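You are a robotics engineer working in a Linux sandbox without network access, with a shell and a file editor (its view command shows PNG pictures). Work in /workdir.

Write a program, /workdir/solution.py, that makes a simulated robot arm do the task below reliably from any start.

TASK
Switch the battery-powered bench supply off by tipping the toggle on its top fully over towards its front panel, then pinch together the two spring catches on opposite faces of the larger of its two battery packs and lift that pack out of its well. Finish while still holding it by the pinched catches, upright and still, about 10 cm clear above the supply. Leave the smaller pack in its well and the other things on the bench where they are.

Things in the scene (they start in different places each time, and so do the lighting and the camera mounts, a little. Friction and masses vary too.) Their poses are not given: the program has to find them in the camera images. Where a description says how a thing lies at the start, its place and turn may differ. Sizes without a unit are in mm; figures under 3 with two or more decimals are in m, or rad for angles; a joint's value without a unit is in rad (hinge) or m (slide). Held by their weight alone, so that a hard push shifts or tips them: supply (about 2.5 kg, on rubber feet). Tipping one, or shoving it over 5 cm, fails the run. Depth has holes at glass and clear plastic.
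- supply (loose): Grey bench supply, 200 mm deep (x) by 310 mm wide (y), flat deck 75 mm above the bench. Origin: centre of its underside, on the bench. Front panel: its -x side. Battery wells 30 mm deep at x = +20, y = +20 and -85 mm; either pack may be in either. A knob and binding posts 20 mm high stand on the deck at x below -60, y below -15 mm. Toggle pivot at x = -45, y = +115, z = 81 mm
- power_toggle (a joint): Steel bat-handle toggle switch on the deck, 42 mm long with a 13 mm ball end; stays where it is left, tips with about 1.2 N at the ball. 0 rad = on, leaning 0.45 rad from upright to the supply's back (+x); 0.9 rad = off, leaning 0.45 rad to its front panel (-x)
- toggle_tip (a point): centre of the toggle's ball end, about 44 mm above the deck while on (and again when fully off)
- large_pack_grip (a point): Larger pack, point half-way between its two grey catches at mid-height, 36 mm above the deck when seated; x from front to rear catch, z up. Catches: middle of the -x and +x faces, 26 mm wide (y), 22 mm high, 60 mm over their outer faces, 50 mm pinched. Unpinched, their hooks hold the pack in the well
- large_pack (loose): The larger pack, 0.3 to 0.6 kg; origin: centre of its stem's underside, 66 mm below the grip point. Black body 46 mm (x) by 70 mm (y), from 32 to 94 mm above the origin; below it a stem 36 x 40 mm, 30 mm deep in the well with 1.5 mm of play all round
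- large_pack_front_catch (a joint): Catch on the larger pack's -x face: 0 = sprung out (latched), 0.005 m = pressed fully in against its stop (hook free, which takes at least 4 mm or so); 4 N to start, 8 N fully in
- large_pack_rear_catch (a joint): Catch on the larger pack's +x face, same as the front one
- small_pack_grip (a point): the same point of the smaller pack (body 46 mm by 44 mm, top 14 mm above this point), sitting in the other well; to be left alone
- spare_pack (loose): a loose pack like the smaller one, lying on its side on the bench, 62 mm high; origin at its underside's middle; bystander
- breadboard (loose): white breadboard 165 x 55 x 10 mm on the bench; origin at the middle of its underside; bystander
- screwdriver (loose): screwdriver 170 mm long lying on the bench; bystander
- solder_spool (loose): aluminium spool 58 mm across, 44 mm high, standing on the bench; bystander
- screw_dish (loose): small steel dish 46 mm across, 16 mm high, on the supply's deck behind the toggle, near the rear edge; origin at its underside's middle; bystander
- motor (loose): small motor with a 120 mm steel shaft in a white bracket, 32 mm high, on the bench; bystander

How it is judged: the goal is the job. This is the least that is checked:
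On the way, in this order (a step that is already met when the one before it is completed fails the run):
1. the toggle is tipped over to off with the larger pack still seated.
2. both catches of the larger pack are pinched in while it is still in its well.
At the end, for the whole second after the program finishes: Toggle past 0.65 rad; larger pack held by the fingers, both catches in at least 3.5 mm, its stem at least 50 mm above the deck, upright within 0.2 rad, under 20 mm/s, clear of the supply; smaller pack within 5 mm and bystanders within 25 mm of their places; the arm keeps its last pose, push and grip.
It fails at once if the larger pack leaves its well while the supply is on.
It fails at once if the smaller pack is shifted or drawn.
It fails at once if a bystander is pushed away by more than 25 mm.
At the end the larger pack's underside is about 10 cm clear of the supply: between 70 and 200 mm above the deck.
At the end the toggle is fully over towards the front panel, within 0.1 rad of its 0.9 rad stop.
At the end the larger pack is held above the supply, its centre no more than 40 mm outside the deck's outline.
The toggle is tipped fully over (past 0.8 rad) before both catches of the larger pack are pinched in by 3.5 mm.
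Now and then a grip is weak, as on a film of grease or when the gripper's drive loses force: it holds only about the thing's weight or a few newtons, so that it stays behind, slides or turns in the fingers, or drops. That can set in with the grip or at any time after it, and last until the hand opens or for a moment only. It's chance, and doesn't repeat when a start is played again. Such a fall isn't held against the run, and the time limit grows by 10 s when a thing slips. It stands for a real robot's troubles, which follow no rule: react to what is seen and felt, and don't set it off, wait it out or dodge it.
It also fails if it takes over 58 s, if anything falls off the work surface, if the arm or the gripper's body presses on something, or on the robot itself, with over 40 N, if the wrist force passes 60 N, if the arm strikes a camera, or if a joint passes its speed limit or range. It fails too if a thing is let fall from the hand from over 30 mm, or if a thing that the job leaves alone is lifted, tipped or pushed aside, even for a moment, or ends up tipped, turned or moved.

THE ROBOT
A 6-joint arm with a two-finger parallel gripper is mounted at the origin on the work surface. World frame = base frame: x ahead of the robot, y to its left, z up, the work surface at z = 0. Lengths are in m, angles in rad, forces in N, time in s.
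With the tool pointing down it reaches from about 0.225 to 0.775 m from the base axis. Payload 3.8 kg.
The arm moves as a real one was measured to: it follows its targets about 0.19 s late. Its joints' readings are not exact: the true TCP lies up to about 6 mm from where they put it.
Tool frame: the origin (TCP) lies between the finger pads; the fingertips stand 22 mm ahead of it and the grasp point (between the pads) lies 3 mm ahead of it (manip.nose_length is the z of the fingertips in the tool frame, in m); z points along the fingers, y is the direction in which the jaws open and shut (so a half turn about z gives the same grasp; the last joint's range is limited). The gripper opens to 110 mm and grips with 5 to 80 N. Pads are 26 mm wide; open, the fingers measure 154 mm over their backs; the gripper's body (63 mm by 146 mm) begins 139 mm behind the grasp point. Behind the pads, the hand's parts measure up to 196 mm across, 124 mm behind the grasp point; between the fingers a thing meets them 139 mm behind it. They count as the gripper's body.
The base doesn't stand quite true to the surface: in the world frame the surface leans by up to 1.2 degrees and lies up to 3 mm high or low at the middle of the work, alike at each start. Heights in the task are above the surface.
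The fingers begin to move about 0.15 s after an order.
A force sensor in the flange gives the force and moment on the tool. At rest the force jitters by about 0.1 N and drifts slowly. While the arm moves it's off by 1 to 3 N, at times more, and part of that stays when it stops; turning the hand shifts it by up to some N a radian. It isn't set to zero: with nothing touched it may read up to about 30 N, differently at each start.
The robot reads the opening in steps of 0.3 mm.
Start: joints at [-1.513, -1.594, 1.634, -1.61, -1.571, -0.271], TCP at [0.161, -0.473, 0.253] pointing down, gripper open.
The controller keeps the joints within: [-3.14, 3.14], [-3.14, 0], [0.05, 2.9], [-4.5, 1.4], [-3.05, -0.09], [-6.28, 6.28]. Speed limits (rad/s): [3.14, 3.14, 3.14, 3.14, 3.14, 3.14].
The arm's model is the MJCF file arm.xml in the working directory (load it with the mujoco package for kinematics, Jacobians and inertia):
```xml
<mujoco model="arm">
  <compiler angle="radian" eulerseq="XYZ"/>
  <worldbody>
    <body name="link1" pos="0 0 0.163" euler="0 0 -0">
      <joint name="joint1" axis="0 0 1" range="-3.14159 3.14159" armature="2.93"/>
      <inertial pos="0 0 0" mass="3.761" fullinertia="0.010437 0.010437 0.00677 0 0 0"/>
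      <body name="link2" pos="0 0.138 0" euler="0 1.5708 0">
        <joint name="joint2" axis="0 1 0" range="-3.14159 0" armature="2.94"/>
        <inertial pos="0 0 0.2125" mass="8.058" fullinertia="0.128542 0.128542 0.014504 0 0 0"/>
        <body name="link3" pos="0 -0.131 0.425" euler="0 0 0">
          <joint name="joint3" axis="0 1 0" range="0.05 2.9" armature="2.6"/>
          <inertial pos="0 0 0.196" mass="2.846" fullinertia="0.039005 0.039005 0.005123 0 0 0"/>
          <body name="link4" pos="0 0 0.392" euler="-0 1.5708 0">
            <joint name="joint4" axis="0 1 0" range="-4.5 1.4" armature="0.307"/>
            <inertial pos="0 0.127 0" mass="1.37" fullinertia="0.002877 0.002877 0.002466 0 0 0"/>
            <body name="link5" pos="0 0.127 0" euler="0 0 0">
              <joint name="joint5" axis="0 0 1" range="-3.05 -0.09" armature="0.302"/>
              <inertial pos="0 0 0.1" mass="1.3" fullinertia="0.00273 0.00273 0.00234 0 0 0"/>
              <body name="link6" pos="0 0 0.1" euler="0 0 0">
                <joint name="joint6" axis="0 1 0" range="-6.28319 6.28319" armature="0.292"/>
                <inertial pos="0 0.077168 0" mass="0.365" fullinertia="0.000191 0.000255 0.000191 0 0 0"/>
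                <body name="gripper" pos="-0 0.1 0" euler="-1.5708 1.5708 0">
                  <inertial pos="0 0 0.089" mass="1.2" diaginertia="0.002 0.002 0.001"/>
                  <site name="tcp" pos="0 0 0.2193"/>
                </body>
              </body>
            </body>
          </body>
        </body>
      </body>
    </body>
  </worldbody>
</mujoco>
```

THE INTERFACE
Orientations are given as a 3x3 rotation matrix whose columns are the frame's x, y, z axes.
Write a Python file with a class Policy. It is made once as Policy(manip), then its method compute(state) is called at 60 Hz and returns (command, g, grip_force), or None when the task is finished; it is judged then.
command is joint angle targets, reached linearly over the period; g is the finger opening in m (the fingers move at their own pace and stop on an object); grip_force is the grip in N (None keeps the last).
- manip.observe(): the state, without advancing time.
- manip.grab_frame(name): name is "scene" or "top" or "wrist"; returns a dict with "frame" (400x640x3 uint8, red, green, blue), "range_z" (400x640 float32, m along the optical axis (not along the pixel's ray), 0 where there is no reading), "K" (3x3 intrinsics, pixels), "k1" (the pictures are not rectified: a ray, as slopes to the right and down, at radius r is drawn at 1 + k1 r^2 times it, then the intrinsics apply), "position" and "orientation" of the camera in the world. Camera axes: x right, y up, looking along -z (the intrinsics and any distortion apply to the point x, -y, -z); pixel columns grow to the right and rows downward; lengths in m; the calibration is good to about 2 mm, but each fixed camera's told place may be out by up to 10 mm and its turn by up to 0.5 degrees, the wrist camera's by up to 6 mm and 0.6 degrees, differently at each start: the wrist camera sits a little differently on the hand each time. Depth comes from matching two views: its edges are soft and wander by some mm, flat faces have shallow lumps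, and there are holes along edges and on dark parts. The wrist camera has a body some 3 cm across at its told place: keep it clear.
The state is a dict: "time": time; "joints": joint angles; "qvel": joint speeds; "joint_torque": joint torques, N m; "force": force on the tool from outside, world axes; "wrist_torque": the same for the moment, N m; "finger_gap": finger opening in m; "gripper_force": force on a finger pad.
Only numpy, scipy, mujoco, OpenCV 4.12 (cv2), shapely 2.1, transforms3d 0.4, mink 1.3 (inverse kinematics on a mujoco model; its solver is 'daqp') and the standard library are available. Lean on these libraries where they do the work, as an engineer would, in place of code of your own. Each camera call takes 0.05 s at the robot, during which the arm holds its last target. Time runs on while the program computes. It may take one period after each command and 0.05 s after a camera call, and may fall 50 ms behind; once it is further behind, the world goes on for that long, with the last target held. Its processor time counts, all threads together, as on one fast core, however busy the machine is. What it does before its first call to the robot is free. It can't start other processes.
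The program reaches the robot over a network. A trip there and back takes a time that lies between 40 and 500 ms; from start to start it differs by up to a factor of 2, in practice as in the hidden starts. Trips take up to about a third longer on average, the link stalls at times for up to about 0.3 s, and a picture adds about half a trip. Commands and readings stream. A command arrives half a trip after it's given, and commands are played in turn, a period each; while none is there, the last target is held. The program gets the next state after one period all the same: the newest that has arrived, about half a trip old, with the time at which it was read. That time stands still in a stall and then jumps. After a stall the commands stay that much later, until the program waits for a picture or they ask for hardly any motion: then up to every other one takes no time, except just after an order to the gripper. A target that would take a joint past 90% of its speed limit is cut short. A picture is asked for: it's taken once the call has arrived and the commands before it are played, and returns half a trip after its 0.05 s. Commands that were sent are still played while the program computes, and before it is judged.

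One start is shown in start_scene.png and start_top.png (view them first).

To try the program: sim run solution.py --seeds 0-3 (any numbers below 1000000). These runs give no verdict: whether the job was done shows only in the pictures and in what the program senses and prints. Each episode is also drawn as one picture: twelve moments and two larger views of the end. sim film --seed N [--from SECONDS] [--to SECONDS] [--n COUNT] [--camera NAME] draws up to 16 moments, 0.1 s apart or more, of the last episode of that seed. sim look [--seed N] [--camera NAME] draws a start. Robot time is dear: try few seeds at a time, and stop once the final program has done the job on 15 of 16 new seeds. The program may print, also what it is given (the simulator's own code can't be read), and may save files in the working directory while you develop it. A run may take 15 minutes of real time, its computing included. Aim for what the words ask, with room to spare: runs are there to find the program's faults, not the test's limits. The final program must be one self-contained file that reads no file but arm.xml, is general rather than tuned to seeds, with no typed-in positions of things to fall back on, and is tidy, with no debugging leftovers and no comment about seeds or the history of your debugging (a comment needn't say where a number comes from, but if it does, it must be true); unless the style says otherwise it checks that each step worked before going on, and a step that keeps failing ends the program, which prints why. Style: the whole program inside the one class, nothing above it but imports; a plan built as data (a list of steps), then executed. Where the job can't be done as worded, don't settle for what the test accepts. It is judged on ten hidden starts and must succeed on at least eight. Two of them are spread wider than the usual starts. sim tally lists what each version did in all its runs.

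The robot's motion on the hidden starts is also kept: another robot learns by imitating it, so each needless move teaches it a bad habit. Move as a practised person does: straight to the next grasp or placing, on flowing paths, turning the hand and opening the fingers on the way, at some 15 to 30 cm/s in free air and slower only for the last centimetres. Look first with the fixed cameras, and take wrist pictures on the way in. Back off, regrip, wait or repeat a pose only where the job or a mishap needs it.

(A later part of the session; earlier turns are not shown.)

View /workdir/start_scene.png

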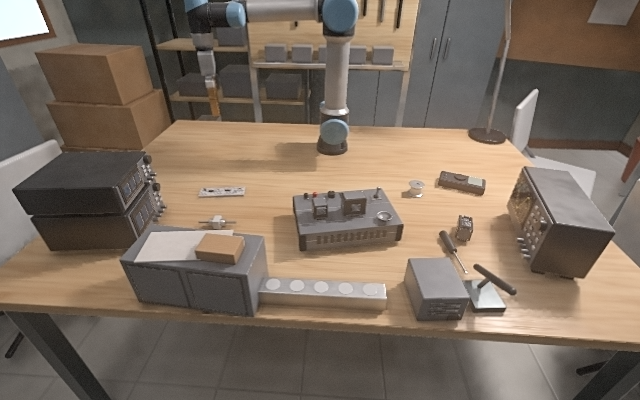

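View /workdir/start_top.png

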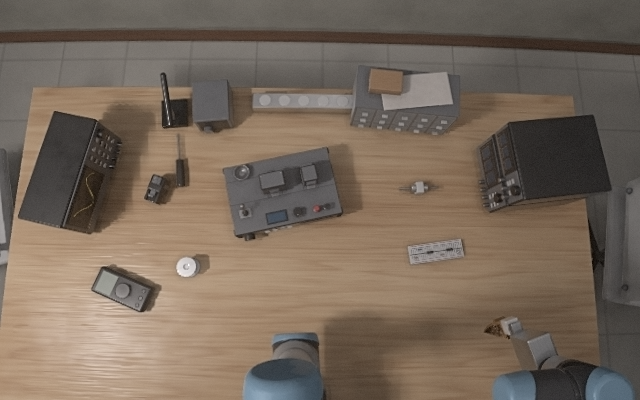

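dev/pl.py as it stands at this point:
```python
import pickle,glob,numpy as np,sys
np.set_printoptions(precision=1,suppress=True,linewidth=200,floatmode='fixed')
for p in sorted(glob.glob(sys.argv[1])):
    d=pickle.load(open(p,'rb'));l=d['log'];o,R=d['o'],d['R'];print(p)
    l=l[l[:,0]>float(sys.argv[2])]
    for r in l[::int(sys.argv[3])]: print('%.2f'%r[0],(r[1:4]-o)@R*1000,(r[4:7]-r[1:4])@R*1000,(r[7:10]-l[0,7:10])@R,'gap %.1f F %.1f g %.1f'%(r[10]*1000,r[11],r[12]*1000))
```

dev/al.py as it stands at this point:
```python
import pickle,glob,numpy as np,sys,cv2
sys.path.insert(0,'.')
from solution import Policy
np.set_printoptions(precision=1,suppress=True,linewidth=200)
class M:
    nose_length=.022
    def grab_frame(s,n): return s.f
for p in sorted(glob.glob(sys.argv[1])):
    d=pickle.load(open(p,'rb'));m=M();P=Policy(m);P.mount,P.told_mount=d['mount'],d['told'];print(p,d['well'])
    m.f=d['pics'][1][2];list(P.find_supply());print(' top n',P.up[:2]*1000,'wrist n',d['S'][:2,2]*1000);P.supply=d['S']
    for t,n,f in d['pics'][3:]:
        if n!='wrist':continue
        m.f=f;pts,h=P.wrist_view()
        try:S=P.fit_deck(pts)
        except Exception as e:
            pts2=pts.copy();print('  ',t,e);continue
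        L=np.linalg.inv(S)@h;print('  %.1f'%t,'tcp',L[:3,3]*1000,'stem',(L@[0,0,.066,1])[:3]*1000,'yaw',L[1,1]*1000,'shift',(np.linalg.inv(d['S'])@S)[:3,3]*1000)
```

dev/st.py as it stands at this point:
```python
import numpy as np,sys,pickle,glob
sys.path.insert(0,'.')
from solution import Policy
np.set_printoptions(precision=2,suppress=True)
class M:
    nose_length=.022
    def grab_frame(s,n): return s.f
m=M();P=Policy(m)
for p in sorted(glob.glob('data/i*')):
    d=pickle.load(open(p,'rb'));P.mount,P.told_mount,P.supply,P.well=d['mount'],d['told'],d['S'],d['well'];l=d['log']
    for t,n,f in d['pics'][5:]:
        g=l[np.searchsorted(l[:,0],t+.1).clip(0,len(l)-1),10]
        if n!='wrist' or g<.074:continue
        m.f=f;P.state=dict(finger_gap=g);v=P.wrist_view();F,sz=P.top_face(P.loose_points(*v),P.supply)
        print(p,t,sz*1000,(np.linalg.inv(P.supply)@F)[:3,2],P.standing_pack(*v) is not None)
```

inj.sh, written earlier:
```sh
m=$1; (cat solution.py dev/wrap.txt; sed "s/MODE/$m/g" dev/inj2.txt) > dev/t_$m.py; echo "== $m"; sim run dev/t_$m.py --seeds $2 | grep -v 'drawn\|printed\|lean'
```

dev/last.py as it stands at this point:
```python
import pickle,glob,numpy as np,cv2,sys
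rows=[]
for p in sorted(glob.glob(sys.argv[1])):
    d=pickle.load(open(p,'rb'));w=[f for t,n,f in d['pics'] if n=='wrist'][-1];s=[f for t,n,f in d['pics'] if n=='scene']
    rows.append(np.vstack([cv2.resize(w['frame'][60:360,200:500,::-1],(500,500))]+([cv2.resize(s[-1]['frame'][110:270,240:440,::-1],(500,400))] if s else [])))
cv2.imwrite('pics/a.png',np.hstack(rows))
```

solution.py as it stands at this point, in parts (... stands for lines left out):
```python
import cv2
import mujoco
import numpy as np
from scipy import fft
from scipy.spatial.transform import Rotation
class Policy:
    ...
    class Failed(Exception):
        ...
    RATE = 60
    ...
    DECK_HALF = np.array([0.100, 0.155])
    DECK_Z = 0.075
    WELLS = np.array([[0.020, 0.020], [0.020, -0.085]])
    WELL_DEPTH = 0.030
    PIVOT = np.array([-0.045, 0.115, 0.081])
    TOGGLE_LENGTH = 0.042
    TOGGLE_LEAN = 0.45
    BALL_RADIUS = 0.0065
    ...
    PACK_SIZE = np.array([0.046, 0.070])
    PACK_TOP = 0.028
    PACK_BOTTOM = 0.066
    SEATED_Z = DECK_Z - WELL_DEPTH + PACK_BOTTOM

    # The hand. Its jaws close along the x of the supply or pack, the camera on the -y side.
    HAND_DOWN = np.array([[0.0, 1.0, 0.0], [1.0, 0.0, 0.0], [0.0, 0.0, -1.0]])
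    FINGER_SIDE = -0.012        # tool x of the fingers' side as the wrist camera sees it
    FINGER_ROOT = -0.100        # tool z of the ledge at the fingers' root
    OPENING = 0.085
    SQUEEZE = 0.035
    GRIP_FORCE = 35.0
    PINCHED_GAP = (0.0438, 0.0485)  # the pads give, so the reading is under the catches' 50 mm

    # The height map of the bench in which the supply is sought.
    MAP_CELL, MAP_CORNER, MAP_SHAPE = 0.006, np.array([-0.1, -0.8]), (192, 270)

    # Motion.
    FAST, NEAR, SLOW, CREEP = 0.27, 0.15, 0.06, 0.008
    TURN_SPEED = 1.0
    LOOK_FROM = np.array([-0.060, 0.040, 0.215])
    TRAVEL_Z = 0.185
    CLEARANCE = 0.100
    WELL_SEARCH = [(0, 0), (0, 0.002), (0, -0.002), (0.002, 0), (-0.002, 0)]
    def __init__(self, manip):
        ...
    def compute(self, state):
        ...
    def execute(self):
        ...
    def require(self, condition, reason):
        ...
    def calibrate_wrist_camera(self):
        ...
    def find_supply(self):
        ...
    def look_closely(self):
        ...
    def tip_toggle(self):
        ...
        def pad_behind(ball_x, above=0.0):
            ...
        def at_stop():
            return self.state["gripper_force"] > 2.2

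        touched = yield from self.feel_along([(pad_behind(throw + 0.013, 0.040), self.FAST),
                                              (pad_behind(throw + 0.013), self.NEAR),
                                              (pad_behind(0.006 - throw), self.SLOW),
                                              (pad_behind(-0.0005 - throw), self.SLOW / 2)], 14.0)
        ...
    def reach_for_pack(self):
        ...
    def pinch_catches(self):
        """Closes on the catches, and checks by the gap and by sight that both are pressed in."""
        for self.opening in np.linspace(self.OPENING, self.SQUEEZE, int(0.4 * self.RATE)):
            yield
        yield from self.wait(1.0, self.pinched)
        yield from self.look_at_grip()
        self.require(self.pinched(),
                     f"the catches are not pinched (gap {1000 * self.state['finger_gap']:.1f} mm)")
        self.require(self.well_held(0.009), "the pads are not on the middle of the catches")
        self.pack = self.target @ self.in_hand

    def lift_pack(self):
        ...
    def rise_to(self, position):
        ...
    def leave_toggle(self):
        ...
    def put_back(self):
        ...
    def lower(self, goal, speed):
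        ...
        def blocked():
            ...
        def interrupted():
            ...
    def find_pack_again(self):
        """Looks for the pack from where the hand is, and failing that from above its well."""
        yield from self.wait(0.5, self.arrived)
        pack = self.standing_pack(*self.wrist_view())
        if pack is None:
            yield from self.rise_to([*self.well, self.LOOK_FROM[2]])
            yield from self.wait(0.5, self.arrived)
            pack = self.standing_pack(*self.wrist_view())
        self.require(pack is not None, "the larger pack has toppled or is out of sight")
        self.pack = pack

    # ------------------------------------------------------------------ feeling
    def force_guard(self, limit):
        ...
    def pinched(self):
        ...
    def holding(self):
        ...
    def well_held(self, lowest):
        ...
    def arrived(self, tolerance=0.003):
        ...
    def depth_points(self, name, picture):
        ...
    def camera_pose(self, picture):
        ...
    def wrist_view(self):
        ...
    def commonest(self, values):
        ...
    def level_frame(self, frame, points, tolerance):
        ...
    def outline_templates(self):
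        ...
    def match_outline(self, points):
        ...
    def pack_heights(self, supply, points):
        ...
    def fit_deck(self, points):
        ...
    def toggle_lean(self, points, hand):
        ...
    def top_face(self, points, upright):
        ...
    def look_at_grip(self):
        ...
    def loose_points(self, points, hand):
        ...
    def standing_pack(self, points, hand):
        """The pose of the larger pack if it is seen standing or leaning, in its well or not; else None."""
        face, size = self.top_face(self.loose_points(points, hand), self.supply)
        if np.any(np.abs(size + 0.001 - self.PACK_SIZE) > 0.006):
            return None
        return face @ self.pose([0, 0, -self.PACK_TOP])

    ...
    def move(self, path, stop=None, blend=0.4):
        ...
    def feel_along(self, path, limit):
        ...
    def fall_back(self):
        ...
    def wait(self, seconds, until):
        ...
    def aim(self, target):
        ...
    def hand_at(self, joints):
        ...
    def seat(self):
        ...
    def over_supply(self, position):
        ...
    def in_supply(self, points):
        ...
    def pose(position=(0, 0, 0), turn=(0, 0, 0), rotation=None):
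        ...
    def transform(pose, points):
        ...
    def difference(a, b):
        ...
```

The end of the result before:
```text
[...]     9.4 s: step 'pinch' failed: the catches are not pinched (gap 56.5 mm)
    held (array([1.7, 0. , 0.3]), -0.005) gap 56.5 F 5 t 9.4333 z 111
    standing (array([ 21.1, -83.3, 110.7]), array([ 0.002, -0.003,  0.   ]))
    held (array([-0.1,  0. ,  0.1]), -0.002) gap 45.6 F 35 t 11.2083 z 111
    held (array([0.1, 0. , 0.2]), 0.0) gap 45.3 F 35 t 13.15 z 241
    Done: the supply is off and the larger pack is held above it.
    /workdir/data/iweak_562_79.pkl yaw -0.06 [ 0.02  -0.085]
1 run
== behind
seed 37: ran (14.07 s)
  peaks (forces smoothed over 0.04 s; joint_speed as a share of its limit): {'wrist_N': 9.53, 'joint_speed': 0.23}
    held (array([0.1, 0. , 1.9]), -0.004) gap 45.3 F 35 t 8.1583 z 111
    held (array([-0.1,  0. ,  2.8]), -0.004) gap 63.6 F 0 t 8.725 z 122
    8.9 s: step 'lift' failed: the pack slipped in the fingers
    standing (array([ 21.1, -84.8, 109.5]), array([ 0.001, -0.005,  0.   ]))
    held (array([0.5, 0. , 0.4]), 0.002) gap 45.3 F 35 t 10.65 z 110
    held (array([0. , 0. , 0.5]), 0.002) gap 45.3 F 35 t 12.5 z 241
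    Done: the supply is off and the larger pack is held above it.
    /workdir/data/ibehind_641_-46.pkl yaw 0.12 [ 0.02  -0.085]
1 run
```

```bash
cd /workdir; python - <<'E'
s=open('solution.py').read()
def rep(a,b):
    global s
    assert s.count(a)==1,a
    s=s.replace(a,b)
rep('''        if np.any(np.abs(size + 0.001 - self.PACK_SIZE) > 0.006):
''','''        if np.any(np.abs(size + 0.004 - self.PACK_SIZE) > 0.005):  # its rounded edges don't count
''')
rep("pad_behind(-0.0005 - throw)","pad_behind(-throw)")
open('solution.py','w').write(s)
E
python dev/pl.py 'data/iweak_562*' 5.2 6 | head -14; python dev/al.py 'data/iweak_562*'; python dev/st.py | awk '{print $NF}' | tr '\n' ' '; awk 'length>108' solution.py; python -m pyflakes solution.py 2>&1 | head -3; sim run solution.py --seeds 100-107 | grep -v 'drawn\|printed'
```

```text
data/iweak_562_79.pkl
5.22 [-93.1 115.0 130.0] [-6.5 -0.0 -0.2] [0.0 0.0 0.0] gap 84.9 F 1.2 g 85.0
5.26 [-94.6 115.0 130.0] [-5.2 -0.0 -0.2] [-0.0 -0.2 -0.7] gap 84.9 F 1.1 g 85.0
5.26 [-94.6 115.0 130.0] [-5.2 -0.0 -0.2] [-0.0 -0.2 -0.7] gap 84.9 F 1.1 g 85.0
5.74 [-98.8 115.0 130.3] [-0.9  0.0 -0.4] [ 4.6  0.2 -0.5] gap 85.2 F 3.1 g 85.0
5.84 [-98.8 114.9 130.3] [0.1 0.1 0.4] [ 4.7  0.2 -0.4] gap 85.2 F 3.1 g 85.0
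5.94 [-98.8 114.9 130.3] [3.2 0.1 6.9] [ 4.2  0.1 -0.6] gap 85.2 F 3.0 g 85.0
6.04 [-98.4 114.9 130.9] [ 7.7 -0.2 23.5] [ 1.1 -0.4 -0.6] gap 85.2 F 1.6 g 85.0
6.14 [-97.1 114.9 134.6] [13.1 -5.3 39.4] [-2.2 -0.3 -1.3] gap 84.9 F 0.0 g 85.0
6.23 [-93.8 114.7 144.6] [ 19.6 -20.4  39.0] [-1.8  0.7 -1.1] gap 84.9 F 0.0 g 85.0
6.34 [-87.6 111.6 161.7] [ 25.5 -39.9  23.2] [-2.6  0.9  0.9] gap 84.9 F 0.0 g 85.0
6.44 [-79.4 101.8 174.7] [ 29.8 -54.0  10.3] [-4.0  1.6  1.6] gap 84.9 F 0.0 g 85.0
6.54 [-69.0  84.7 181.2] [ 31.9 -60.9   3.8] [-1.5 -0.2  1.0] gap 84.9 F 0.0 g 85.0
6.64 [-57.3  63.5 183.7] [ 32.8 -63.5   1.3] [-1.8  0.0 -0.3] gap 84.9 F 0.0 g 85.0
data/iweak_562_79.pkl [ 0.  -0.1]
 top n [-7.3  6.8] wrist n [-18.1  17.7]
  5.5 tcp [-98.2 111.9 128.7] stem [-98.  111.9  62.7] yaw -0.28788526894737304 shift [-0.6  3.1  1.5]
  9.3 tcp [ 21.6 -85.  112.4] stem [ 21.7 -84.9  46.4] yaw 1.9476688068230417 shift [-1.5 -0.1 -1.4]
  9.4 tcp [ 21.6 -84.9 112.4] stem [ 21.7 -84.8  46.4] yaw 0.7436387213103635 shift [-1.6 -0.2 -1.4]
  10.0 tcp [ 21.3 -84.9 112.3] stem [ 21.4 -84.8  46.3] yaw 3.0504545031209465 shift [-1.2 -0.2 -1.3]
  11.2 tcp [ 21.8 -83.4 112.3] stem [ 21.6 -83.1  46.3] yaw 0.4808911755373731 shift [-1.5 -0.1 -1.5]
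  13.2 tcp [ 22.4 -83.6 241.2] stem [ 22.4 -83.6 175.2] yaw 4.880523618366617 shift [-0.6 -0.7 -1.9]
True False True False True True True True True True True False False True True True True True True True seed 100: ran (12.06 s, 0.16 s of it while the program computed)
  peaks (forces smoothed over 0.04 s; joint_speed as a share of its limit): {'wrist_N': 6.58, 'joint_speed': 0.3}
    Done: the supply is off and the larger pack is held above it.
seed 101: ran (11.46 s, 0.15 s of it while the program computed)
  peaks (forces smoothed over 0.04 s; joint_speed as a share of its limit): {'wrist_N': 9.7, 'joint_speed': 0.25}
    Done: the supply is off and the larger pack is held above it.
seed 102: ran (11.15 s)
  peaks (forces smoothed over 0.04 s; joint_speed as a share of its limit): {'wrist_N': 9.74, 'joint_speed': 0.31}
    Done: the supply is off and the larger pack is held above it.
seed 103: ran (11.53 s)
  peaks (forces smoothed over 0.04 s; joint_speed as a share of its limit): {'wrist_N': 7.68, 'joint_speed': 0.23}
    Done: the supply is off and the larger pack is held above it.
seed 104: ran (11.47 s)
  peaks (forces smoothed over 0.04 s; joint_speed as a share of its limit): {'wrist_N': 7.36, 'joint_speed': 0.32}
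    Done: the supply is off and the larger pack is held above it.
seed 105: ran (19.2 s)
  peaks (forces smoothed over 0.04 s; joint_speed as a share of its limit): {'wrist_N': 17.21, 'joint_speed': 0.26}
    10.7 s: step 'lift' failed: the pack slipped in the fingers
    13.6 s: step 'pinch' failed: the catches are not pinched (gap 46.7 mm)
    Done: the supply is off and the larger pack is held above it.
seed 106: ran (12.27 s)
  peaks (forces smoothed over 0.04 s; joint_speed as a share of its limit): {'wrist_N': 9.64, 'joint_speed': 0.25}
    Done: the supply is off and the larger pack is held above it.
seed 107: ran (12.31 s, 0.23 s of it while the program computed)
  peaks (forces smoothed over 0.04 s; joint_speed as a share of its limit): {'wrist_N': 7.37, 'joint_speed': 0.27}
    Done: the supply is off and the larger pack is held above it.
8 run
```

```bash
cd /workdir; sim film --seed 105 --from 8.6 --to 18 --n 16 --camera wrist; ls -t pics | head -3; python dev/pl.py 'data/iweak_562*' 7.8 8 | head -30
```

```text
picture: /workdir/pics/part_1_105.png
part_1_105.png
film_56_107.png
film_56_106.png
data/iweak_562_79.pkl
7.81 [ 20.0 -85.0 118.7] [ 0.0 -0.0 -7.7] [0.0 0.0 0.0] gap 84.9 F 0.0 g 85.0
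7.94 [ 20.0 -85.0 113.4] [ 0.0 -0.0 -2.4] [ 0.1 -0.0 -0.7] gap 84.9 F 0.0 g 74.1
8.07 [ 20.0 -85.0 111.6] [ 0.0 -0.0 -0.6] [-0.0  0.1  0.1] gap 84.9 F 0.0 g 56.7
8.21 [ 20.0 -85.0 111.1] [ 0.0 -0.0 -0.1] [-0.2 -0.3  0.0] gap 75.3 F 0.0 g 39.3
8.34 [ 19.9 -85.0 111.0] [ 0.1  0.0 -0.0] [1.5 0.0 3.0] gap 58.7 F 4.4 g 35.0
8.47 [ 20.0 -85.0 111.1] [-0.0  0.0 -0.1] [ 0.0 -0.0  1.4] gap 56.2 F 5.0 g 35.0
8.61 [ 20.0 -85.0 111.1] [-0.0  0.0 -0.1] [ 0.1 -0.4  1.3] gap 56.5 F 5.0 g 35.0
8.74 [ 20.0 -85.0 111.1] [-0.0  0.0 -0.1] [ 0.2 -0.5  1.4] gap 56.5 F 5.0 g 35.0
8.88 [ 20.0 -85.0 111.1] [-0.0  0.0 -0.1] [-0.0 -0.2  1.4] gap 56.5 F 5.0 g 35.0
9.01 [ 20.0 -85.0 111.1] [-0.0  0.0 -0.1] [ 0.2 -0.1  0.9] gap 56.5 F 5.0 g 35.0
9.14 [ 20.0 -85.0 111.1] [-0.0  0.0 -0.1] [-0.3 -0.3  1.5] gap 56.5 F 5.0 g 35.0
9.43 [ 20.0 -85.0 111.1] [-0.0  0.0 -0.1] [-0.3 -0.4  1.3] gap 56.5 F 5.0 g 35.0
9.72 [ 20.0 -85.0 111.2] [-0.0  0.0 -0.2] [-4.0 -0.6  7.3] gap 45.3 F 34.9 g 85.0
9.85 [ 20.0 -85.0 111.2] [ 0.0  0.0 -0.2] [-1.3 -0.5  0.0] gap 48.6 F 7.8 g 85.0
9.98 [ 20.0 -85.0 111.0] [ 0.0  0.0 -0.0] [-0.0 -0.7  0.1] gap 80.8 F 0.0 g 85.0
10.28 [ 20.0 -85.0 111.0] [ 0.1  0.1 -0.0] [-0.2 -0.7 -0.4] gap 84.9 F 0.0 g 85.0
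10.41 [ 20.0 -85.0 111.0] [ 0.7  1.0 -0.2] [ 0.1 -0.5  0.0] gap 84.9 F 0.0 g 85.0
10.54 [ 20.2 -84.6 111.0] [ 0.9  1.3 -0.2] [-0.1 -0.1  0.0] gap 84.9 F 0.0 g 85.0
10.68 [ 20.7 -84.0 110.8] [ 0.4  0.7 -0.1] [ 0.0 -0.2  0.0] gap 84.9 F 0.0 g 78.5
10.81 [ 21.0 -83.5 110.8] [ 0.1  0.2 -0.0] [ 0.2 -0.1 -0.1] gap 84.9 F 0.0 g 61.1
10.94 [ 21.1 -83.3 110.7] [ 0.0  0.1 -0.0] [-0.0  0.0 -0.3] gap 79.2 F 0.0 g 43.7
11.07 [ 21.1 -83.3 110.7] [ 0.0  0.0 -0.0] [ 0.1 -0.1  0.2] gap 62.8 F 0.0 g 35.0
11.21 [ 20.7 -83.3 110.8] [ 0.5  0.0 -0.1] [-16.4   0.3  18.4] gap 45.9 F 28.8 g 35.0
11.50 [ 20.5 -83.3 110.9] [0.7 0.0 0.4] [-10.1  -0.4   9.6] gap 45.6 F 35.0 g 35.0
11.63 [ 20.4 -83.3 110.9] [ 0.7 -0.0  4.7] [-9.8 -0.3  7.6] gap 45.6 F 35.0 g 35.0
11.77 [ 20.3 -83.2 111.6] [ 0.9 -0.1 11.8] [-3.1 -0.7 -5.6] gap 45.3 F 35.0 g 35.0
11.90 [ 20.4 -83.2 115.8] [ 0.9 -0.2 18.6] [-2.4  0.3 -5.3] gap 45.3 F 35.0 g 35.0
11.95 [ 20.4 -83.2 118.2] [ 1.0 -0.3 33.8] [-3.4  0.3 -5.7] gap 45.3 F 35.0 g 35.0
12.17 [ 20.6 -83.3 131.5] [ 0.9 -0.3 40.4] [-3.7 -0.1 -4.8] gap 45.3 F 35.0 g 35.0
```

View /workdir/pics/part_1_105.png

View /workdir/pics/film_56_105.png

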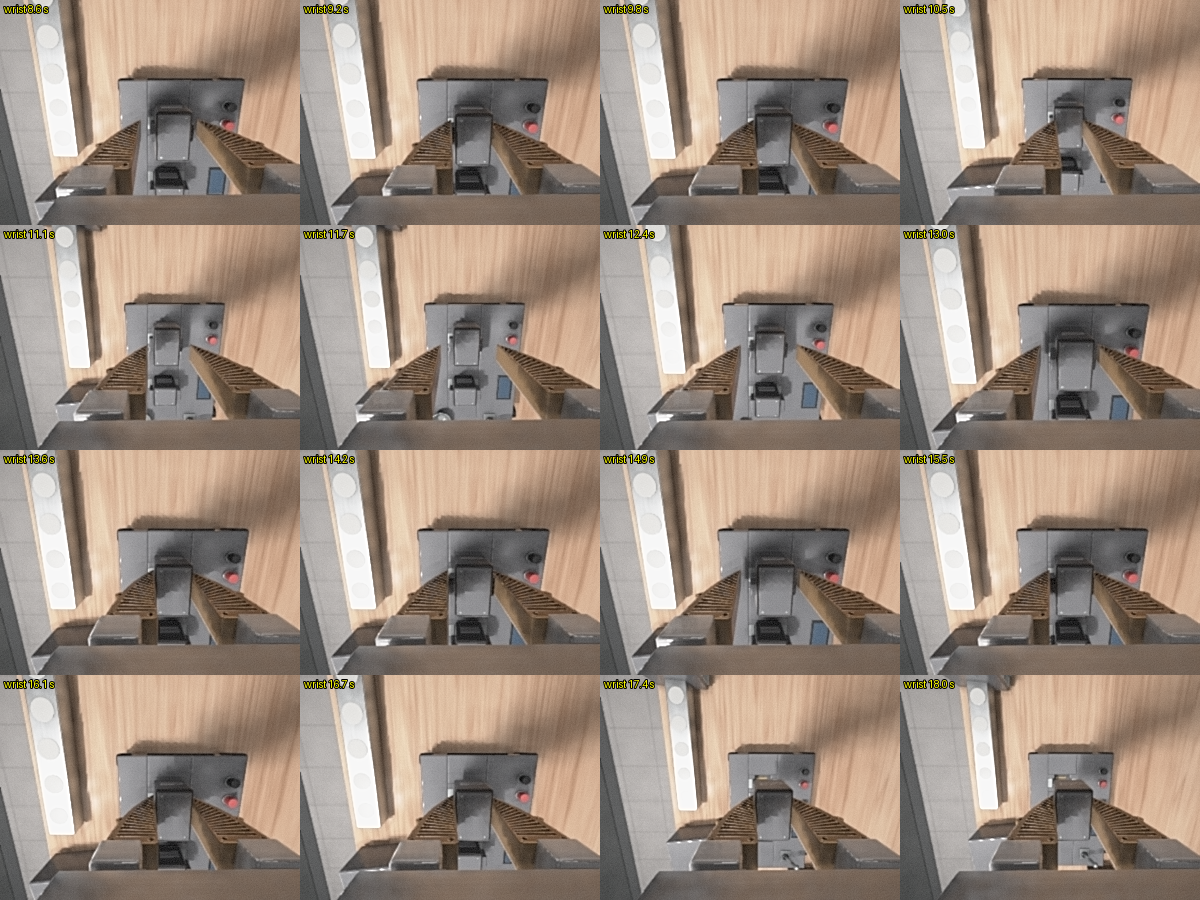

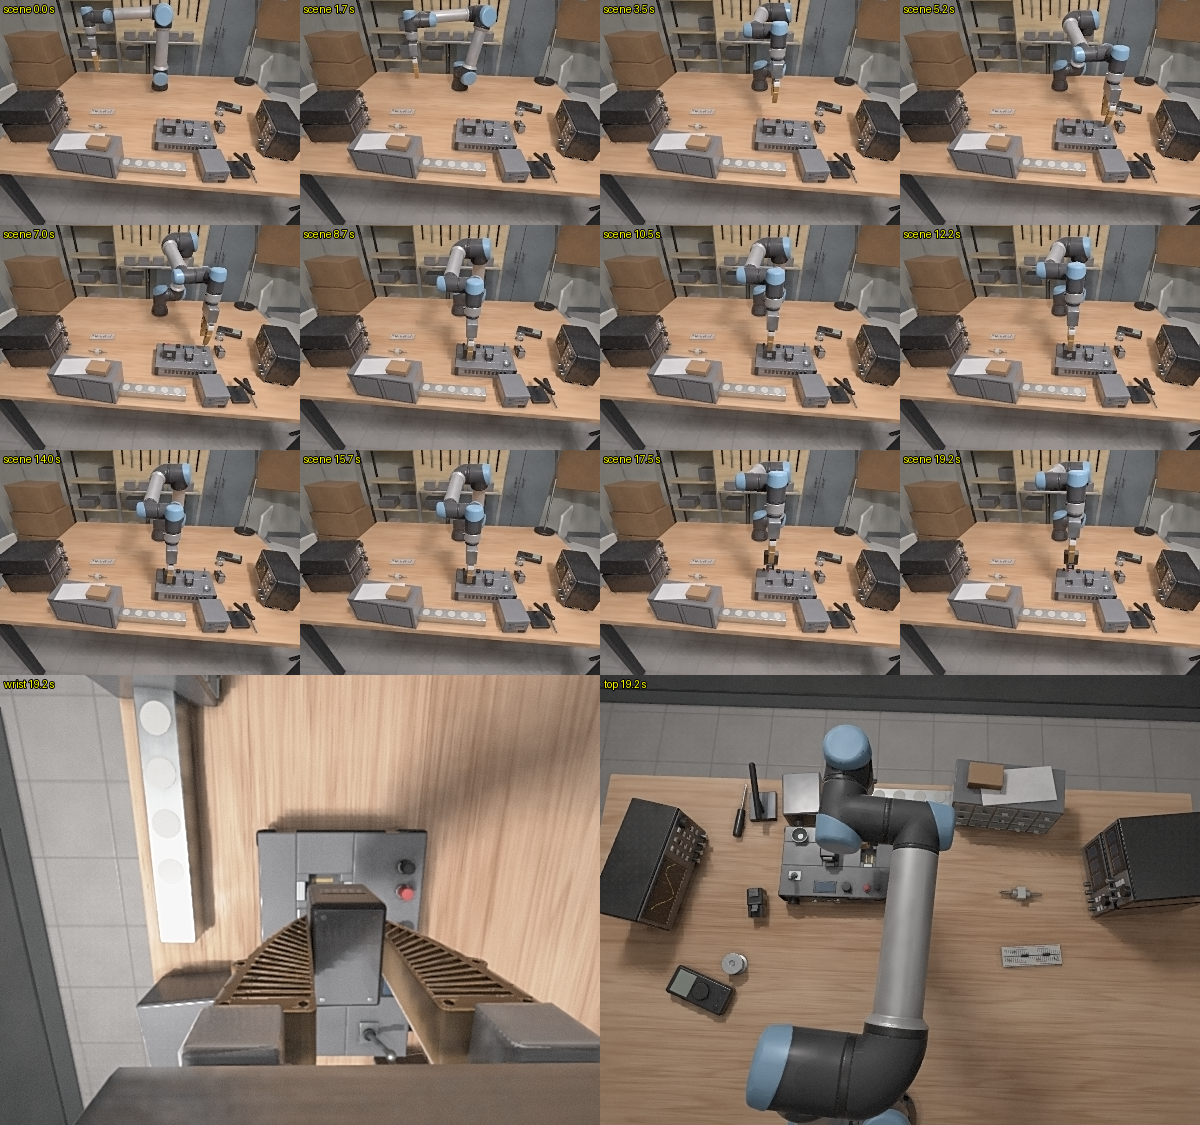

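```bash
cd /workdir; python - <<'E'
s=open('solution.py').read()
def rep(a,b):
    global s
    assert s.count(a)==1,a
    s=s.replace(a,b)
rep('''        for self.opening in np.linspace(self.OPENING, self.SQUEEZE, int(0.4 * self.RATE)):
            yield
        yield from self.wait(1.0, self.pinched)
        yield from self.look_at_grip()
''','''        free = np.array(self.state["force"])
        for opening in np.linspace(self.OPENING, self.SQUEEZE, int(0.4 * self.RATE)):
            self.opening = opening
            yield
        yield from self.wait(1.0, self.pinched)
        yield from self.look_at_grip()
        sideways = (self.state["force"] - free) @ self.target[:3, 1]
        if abs(sideways) > 6.0:     # one finger presses the stem against its well: give way
            shift = np.clip(sideways / self.SIDE_STIFFNESS, -0.002, 0.002)
            yield from self.move([(self.target @ self.pose([0, shift, 0]), self.SLOW)], blend=0.15)
        yield from self.wait(0.3, self.pinched)
''')
rep("    GRIP_FORCE = 35.0\n","    GRIP_FORCE = 35.0\n    SIDE_STIFFNESS = 8000.0     # N/m, of the hand along its jaws\n")
rep('''        self.pack = pack

''','''        off_well = self.in_supply(pack[:3, 3])[0] - self.well[0]
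        if abs(off_well) < 0.005:   # it is in its well, which places it better than the picture does
            pack = self.pose(-off_well * self.supply[:3, 0]) @ pack
        self.pack = pack

''')
open('solution.py','w').write(s)
E
bash dev/inj.sh weak 36; bash dev/inj.sh drop 26;  sim run solution.py --seeds 200-207 | grep -v 'printed'
```

```text
== weak
seed 36: ran (15.02 s)
  peaks (forces smoothed over 0.04 s; joint_speed as a share of its limit): {'wrist_N': 5.99, 'joint_speed': 0.28}
    held (array([1.7, 0. , 0.3]), -0.004) gap 56.5 F 5 t 9.2917 z 111
    9.8 s: step 'pinch' failed: the catches are not pinched (gap 56.5 mm)
    held (array([1.7, 0. , 0.3]), -0.004) gap 56.5 F 5 t 9.7583 z 111
    standing (array([ 22.1, -83.5, 110.7]), array([ 0.003, -0.004,  0.   ]))
    held (array([0.3, 0. , 0.2]), -0.002) gap 45.3 F 35 t 11.525 z 111
    held (array([0.2, 0. , 0.3]), -0.001) gap 45.3 F 35 t 13.4667 z 241
    Done: the supply is off and the larger pack is held above it.
    /workdir/data/iweak_562_79.pkl yaw -0.06 [ 0.02  -0.085]
1 run
== drop
seed 26: ran (16.8 s)
  peaks (forces smoothed over 0.04 s; joint_speed as a share of its limit): {'wrist_N': 10.62, 'joint_speed': 0.26}
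    held (array([ 0.8,  0. , -0.1]), -0.004) gap 45.3 F 35 t 9.1833 z 111
    held (array([ 0.3,  0. , 15.9]), -0.006) gap 65.8 F 0 t 10.625 z 231
    10.9 s: step 'lift' failed: the pack slipped in the fingers
    standing (array([ 23.1,  20.6, 127.1]), array([ 0.002,  0.002, -0.   ]))
    held (array([-0.4,  0. ,  0.5]), -0.008) gap 45.3 F 35 t 13.35 z 127
    held (array([-0.5,  0. ,  0.5]), -0.008) gap 45.3 F 35 t 15.1583 z 241
    Done: the supply is off and the larger pack is held above it.
    /workdir/data/idrop_640_121.pkl yaw -0.05 [0.02 0.02]
1 run
seed 200: ran (12.21 s)
  peaks (forces smoothed over 0.04 s; joint_speed as a share of its limit): {'wrist_N': 6.49, 'joint_speed': 0.34}
    Done: the supply is off and the larger pack is held above it.
seed 201: ran (11.82 s)
  peaks (forces smoothed over 0.04 s; joint_speed as a share of its limit): {'wrist_N': 7.07, 'joint_speed': 0.27}
    Done: the supply is off and the larger pack is held above it.
seed 202: ran (11.6 s)
  peaks (forces smoothed over 0.04 s; joint_speed as a share of its limit): {'wrist_N': 9.76, 'joint_speed': 0.24}
    Done: the supply is off and the larger pack is held above it.
seed 203: ran (11.75 s)
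  peaks (forces smoothed over 0.04 s; joint_speed as a share of its limit): {'wrist_N': 6.14, 'joint_speed': 0.28}
    Done: the supply is off and the larger pack is held above it.
seed 204: ran (11.32 s)
  peaks (forces smoothed over 0.04 s; joint_speed as a share of its limit): {'wrist_N': 6.28, 'joint_speed': 0.28}
    Done: the supply is off and the larger pack is held above it.
seed 205: ran (11.33 s)
  peaks (forces smoothed over 0.04 s; joint_speed as a share of its limit): {'wrist_N': 7.63, 'joint_speed': 0.26}
    Done: the supply is off and the larger pack is held above it.
seed 206: ran (11.63 s)
  peaks (forces smoothed over 0.04 s; joint_speed as a share of its limit): {'wrist_N': 8.45, 'joint_speed': 0.27}
    Done: the supply is off and the larger pack is held above it.
seed 207: ran (12.07 s)
  peaks (forces smoothed over 0.04 s; joint_speed as a share of its limit): {'wrist_N': 6.11, 'joint_speed': 0.23}
    Done: the supply is off and the larger pack is held above it.
seed 200 drawn, picture: /workdir/pics/film_66_200.png
seed 201 drawn, picture: /workdir/pics/film_66_201.png
seed 202 drawn, picture: /workdir/pics/film_66_202.png
seed 203 drawn, picture: /workdir/pics/film_66_203.png
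seed 204 drawn, picture: /workdir/pics/film_66_204.png
seed 205 drawn, picture: /workdir/pics/film_66_205.png
seed 206 drawn, picture: /workdir/pics/film_66_206.png
seed 207 drawn, picture: /workdir/pics/film_66_207.png
8 run
```

```bash
cd /workdir; sim run solution.py --seeds 208-215 | grep -v 'printed\|drawn'; python - <<'E'
import cv2,glob,numpy as np
t=[]
for s in range(200,216):
    im=cv2.imread(sorted(glob.glob(f'pics/film_*_{s}.png'))[-1]);t.append(cv2.putText(np.hstack([im[780:1125,200:480],cv2.resize(im[450:650,990:1152],(220,345))]),str(s),(5,25),0,.8,(0,255,255),2))
cv2.imwrite('pics/a.png',np.vstack([np.hstack(t[i:i+4]) for i in range(0,16,4)]))
E
sim tally | tail -8; grep -n "seed\|print(" solution.py
```

View /workdir/pics/a.png

```text
seed 208: ran (12.66 s)
  peaks (forces smoothed over 0.04 s; joint_speed as a share of its limit): {'wrist_N': 6.59, 'joint_speed': 0.25}
    Done: the supply is off and the larger pack is held above it.
seed 209: ran (11.45 s)
  peaks (forces smoothed over 0.04 s; joint_speed as a share of its limit): {'wrist_N': 7.53, 'joint_speed': 0.29}
    Done: the supply is off and the larger pack is held above it.
seed 210: ran (11.97 s)
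  peaks (forces smoothed over 0.04 s; joint_speed as a share of its limit): {'wrist_N': 9.48, 'joint_speed': 0.26}
    Done: the supply is off and the larger pack is held above it.
seed 211: ran (11.65 s)
  peaks (forces smoothed over 0.04 s; joint_speed as a share of its limit): {'wrist_N': 6.46, 'joint_speed': 0.24}
    Done: the supply is off and the larger pack is held above it.
seed 212: ran (11.64 s)
  peaks (forces smoothed over 0.04 s; joint_speed as a share of its limit): {'wrist_N': 6.49, 'joint_speed': 0.23}
    Done: the supply is off and the larger pack is held above it.
seed 213: ran (11.81 s)
  peaks (forces smoothed over 0.04 s; joint_speed as a share of its limit): {'wrist_N': 8.99, 'joint_speed': 0.25}
    Done: the supply is off and the larger pack is held above it.
seed 214: ran (11.69 s)
  peaks (forces smoothed over 0.04 s; joint_speed as a share of its limit): {'wrist_N': 8.56, 'joint_speed': 0.23}
    Done: the supply is off and the larger pack is held above it.
seed 215: ran (11.46 s)
  peaks (forces smoothed over 0.04 s; joint_speed as a share of its limit): {'wrist_N': 5.76, 'joint_speed': 0.23}
    Done: the supply is off and the larger pack is held above it.
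8 run
version 18, dev/t_miss.py: 1 runs, on seeds 34; peak wrist force 12 N, highest fall 2 mm, largest shift of a thing to be left alone 0 mm
version 19, dev/t_miss.py: 1 runs, on seeds 34; peak wrist force 11 N, highest fall 1 mm, largest shift of a thing to be left alone 0 mm
version 20, dev/t_weak.py: 1 runs, on seeds 36; peak wrist force 14 N, highest fall 0 mm, largest shift of a thing to be left alone 0 mm
version 21, dev/t_behind.py: 1 runs, on seeds 37; peak wrist force 10 N, highest fall 0 mm, largest shift of a thing to be left alone 0 mm
version 22, solution.py: 8 runs, on seeds 100-107; peak wrist force 17 N, highest fall 0 mm, largest shift of a thing to be left alone 0 mm
version 23, dev/t_weak.py: 1 runs, on seeds 36; peak wrist force 6 N, highest fall 0 mm, largest shift of a thing to be left alone 0 mm
version 24, dev/t_drop.py: 1 runs, on seeds 26; peak wrist force 11 N, highest fall 47 mm, largest shift of a thing to be left alone 0 mm
version 25, solution.py as it stands: 16 runs, on seeds 200-215; peak wrist force 10 N, highest fall 0 mm, largest shift of a thing to be left alone 0 mm
112:                print(f"{self.state['time']:.1f} s: step '{name}' failed: {reason}")
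114:                print(f"Giving up: step '{name}' failed {failures[name]} times.")
120:                print(f"Giving up: no way to recover from step '{name}': {reason}")
123:        print("Done: the supply is off and the larger pack is held above it.")
```

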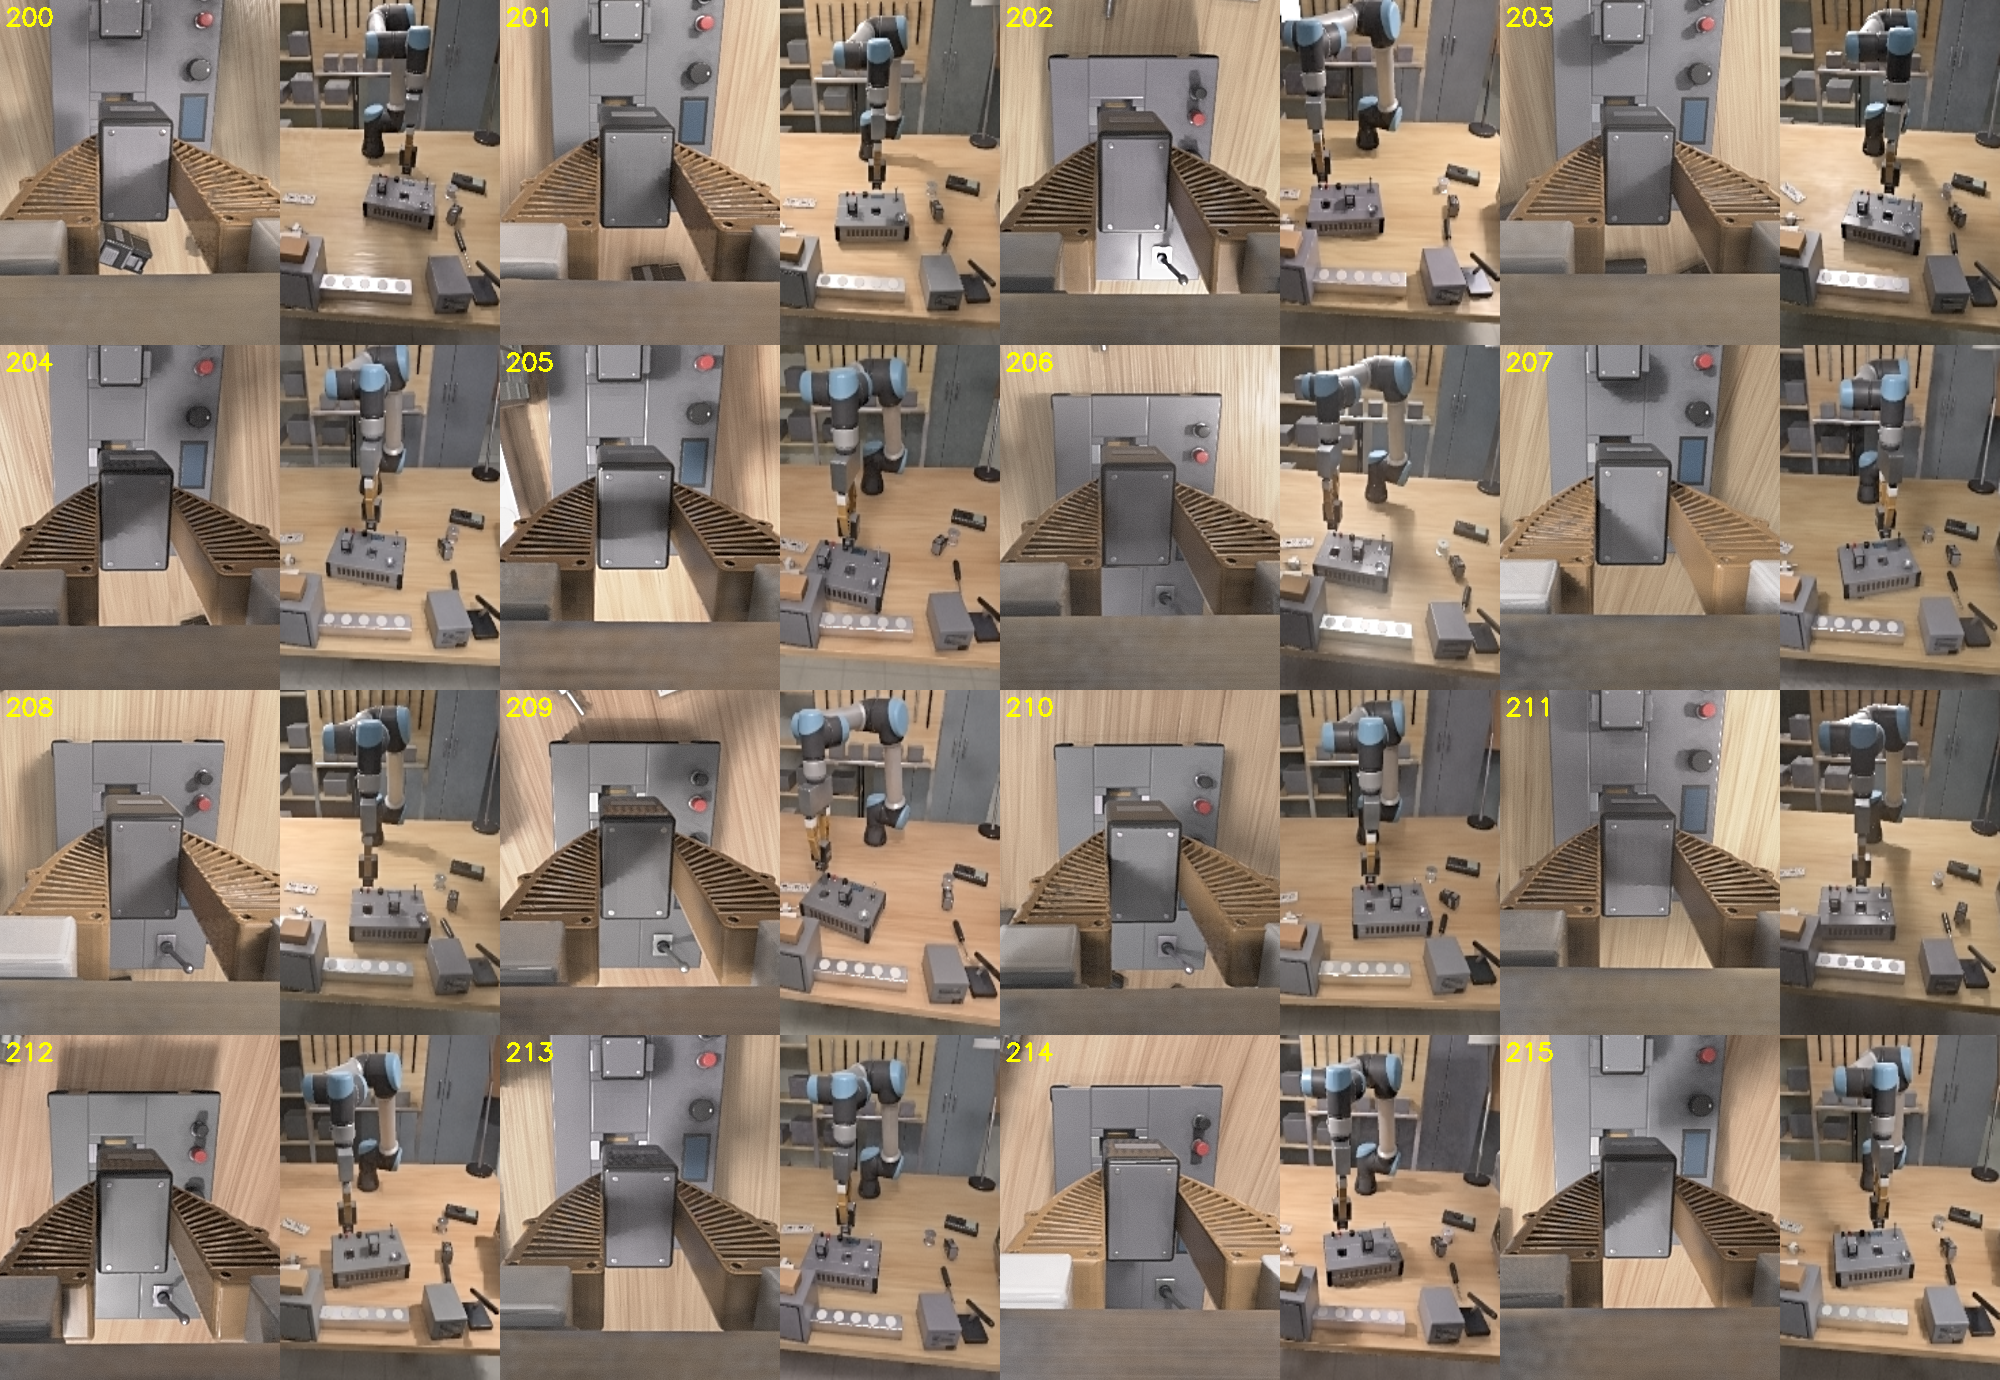

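```bash
cd /workdir; sim tally | cut -c1-190
```

```text
versions 1-13: 36 runs
version 14, dev/t_fade.py: 1 runs, on seeds 32; peak wrist force 11 N, highest fall 1 mm, largest shift of a thing to be left alone 0 mm
version 15, dev/t_late.py: 3 runs, on seeds 33-35; peak wrist force 11 N, highest fall 86 mm, largest shift of a thing to be left alone 0 mm
version 16, dev/t_slide.py: 2 runs, on seeds 30-31; peak wrist force 12 N, highest fall 46 mm, largest shift of a thing to be left alone 0 mm
version 17, dev/t_fade.py: 2 runs, on seeds 32-33; peak wrist force 10 N, highest fall 2 mm, largest shift of a thing to be left alone 0 mm
version 18, dev/t_miss.py: 1 runs, on seeds 34; peak wrist force 12 N, highest fall 2 mm, largest shift of a thing to be left alone 0 mm
version 19, dev/t_miss.py: 1 runs, on seeds 34; peak wrist force 11 N, highest fall 1 mm, largest shift of a thing to be left alone 0 mm
version 20, dev/t_weak.py: 1 runs, on seeds 36; peak wrist force 14 N, highest fall 0 mm, largest shift of a thing to be left alone 0 mm
version 21, dev/t_behind.py: 1 runs, on seeds 37; peak wrist force 10 N, highest fall 0 mm, largest shift of a thing to be left alone 0 mm
version 22, solution.py: 8 runs, on seeds 100-107; peak wrist force 17 N, highest fall 0 mm, largest shift of a thing to be left alone 0 mm
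version 23, dev/t_weak.py: 1 runs, on seeds 36; peak wrist force 6 N, highest fall 0 mm, largest shift of a thing to be left alone 0 mm
version 24, dev/t_drop.py: 1 runs, on seeds 26; peak wrist force 11 N, highest fall 47 mm, largest shift of a thing to be left alone 0 mm
version 25, solution.py as it stands: 16 runs, on seeds 200-215; peak wrist force 10 N, highest fall 0 mm, largest shift of a thing to be left alone 0 mm
```

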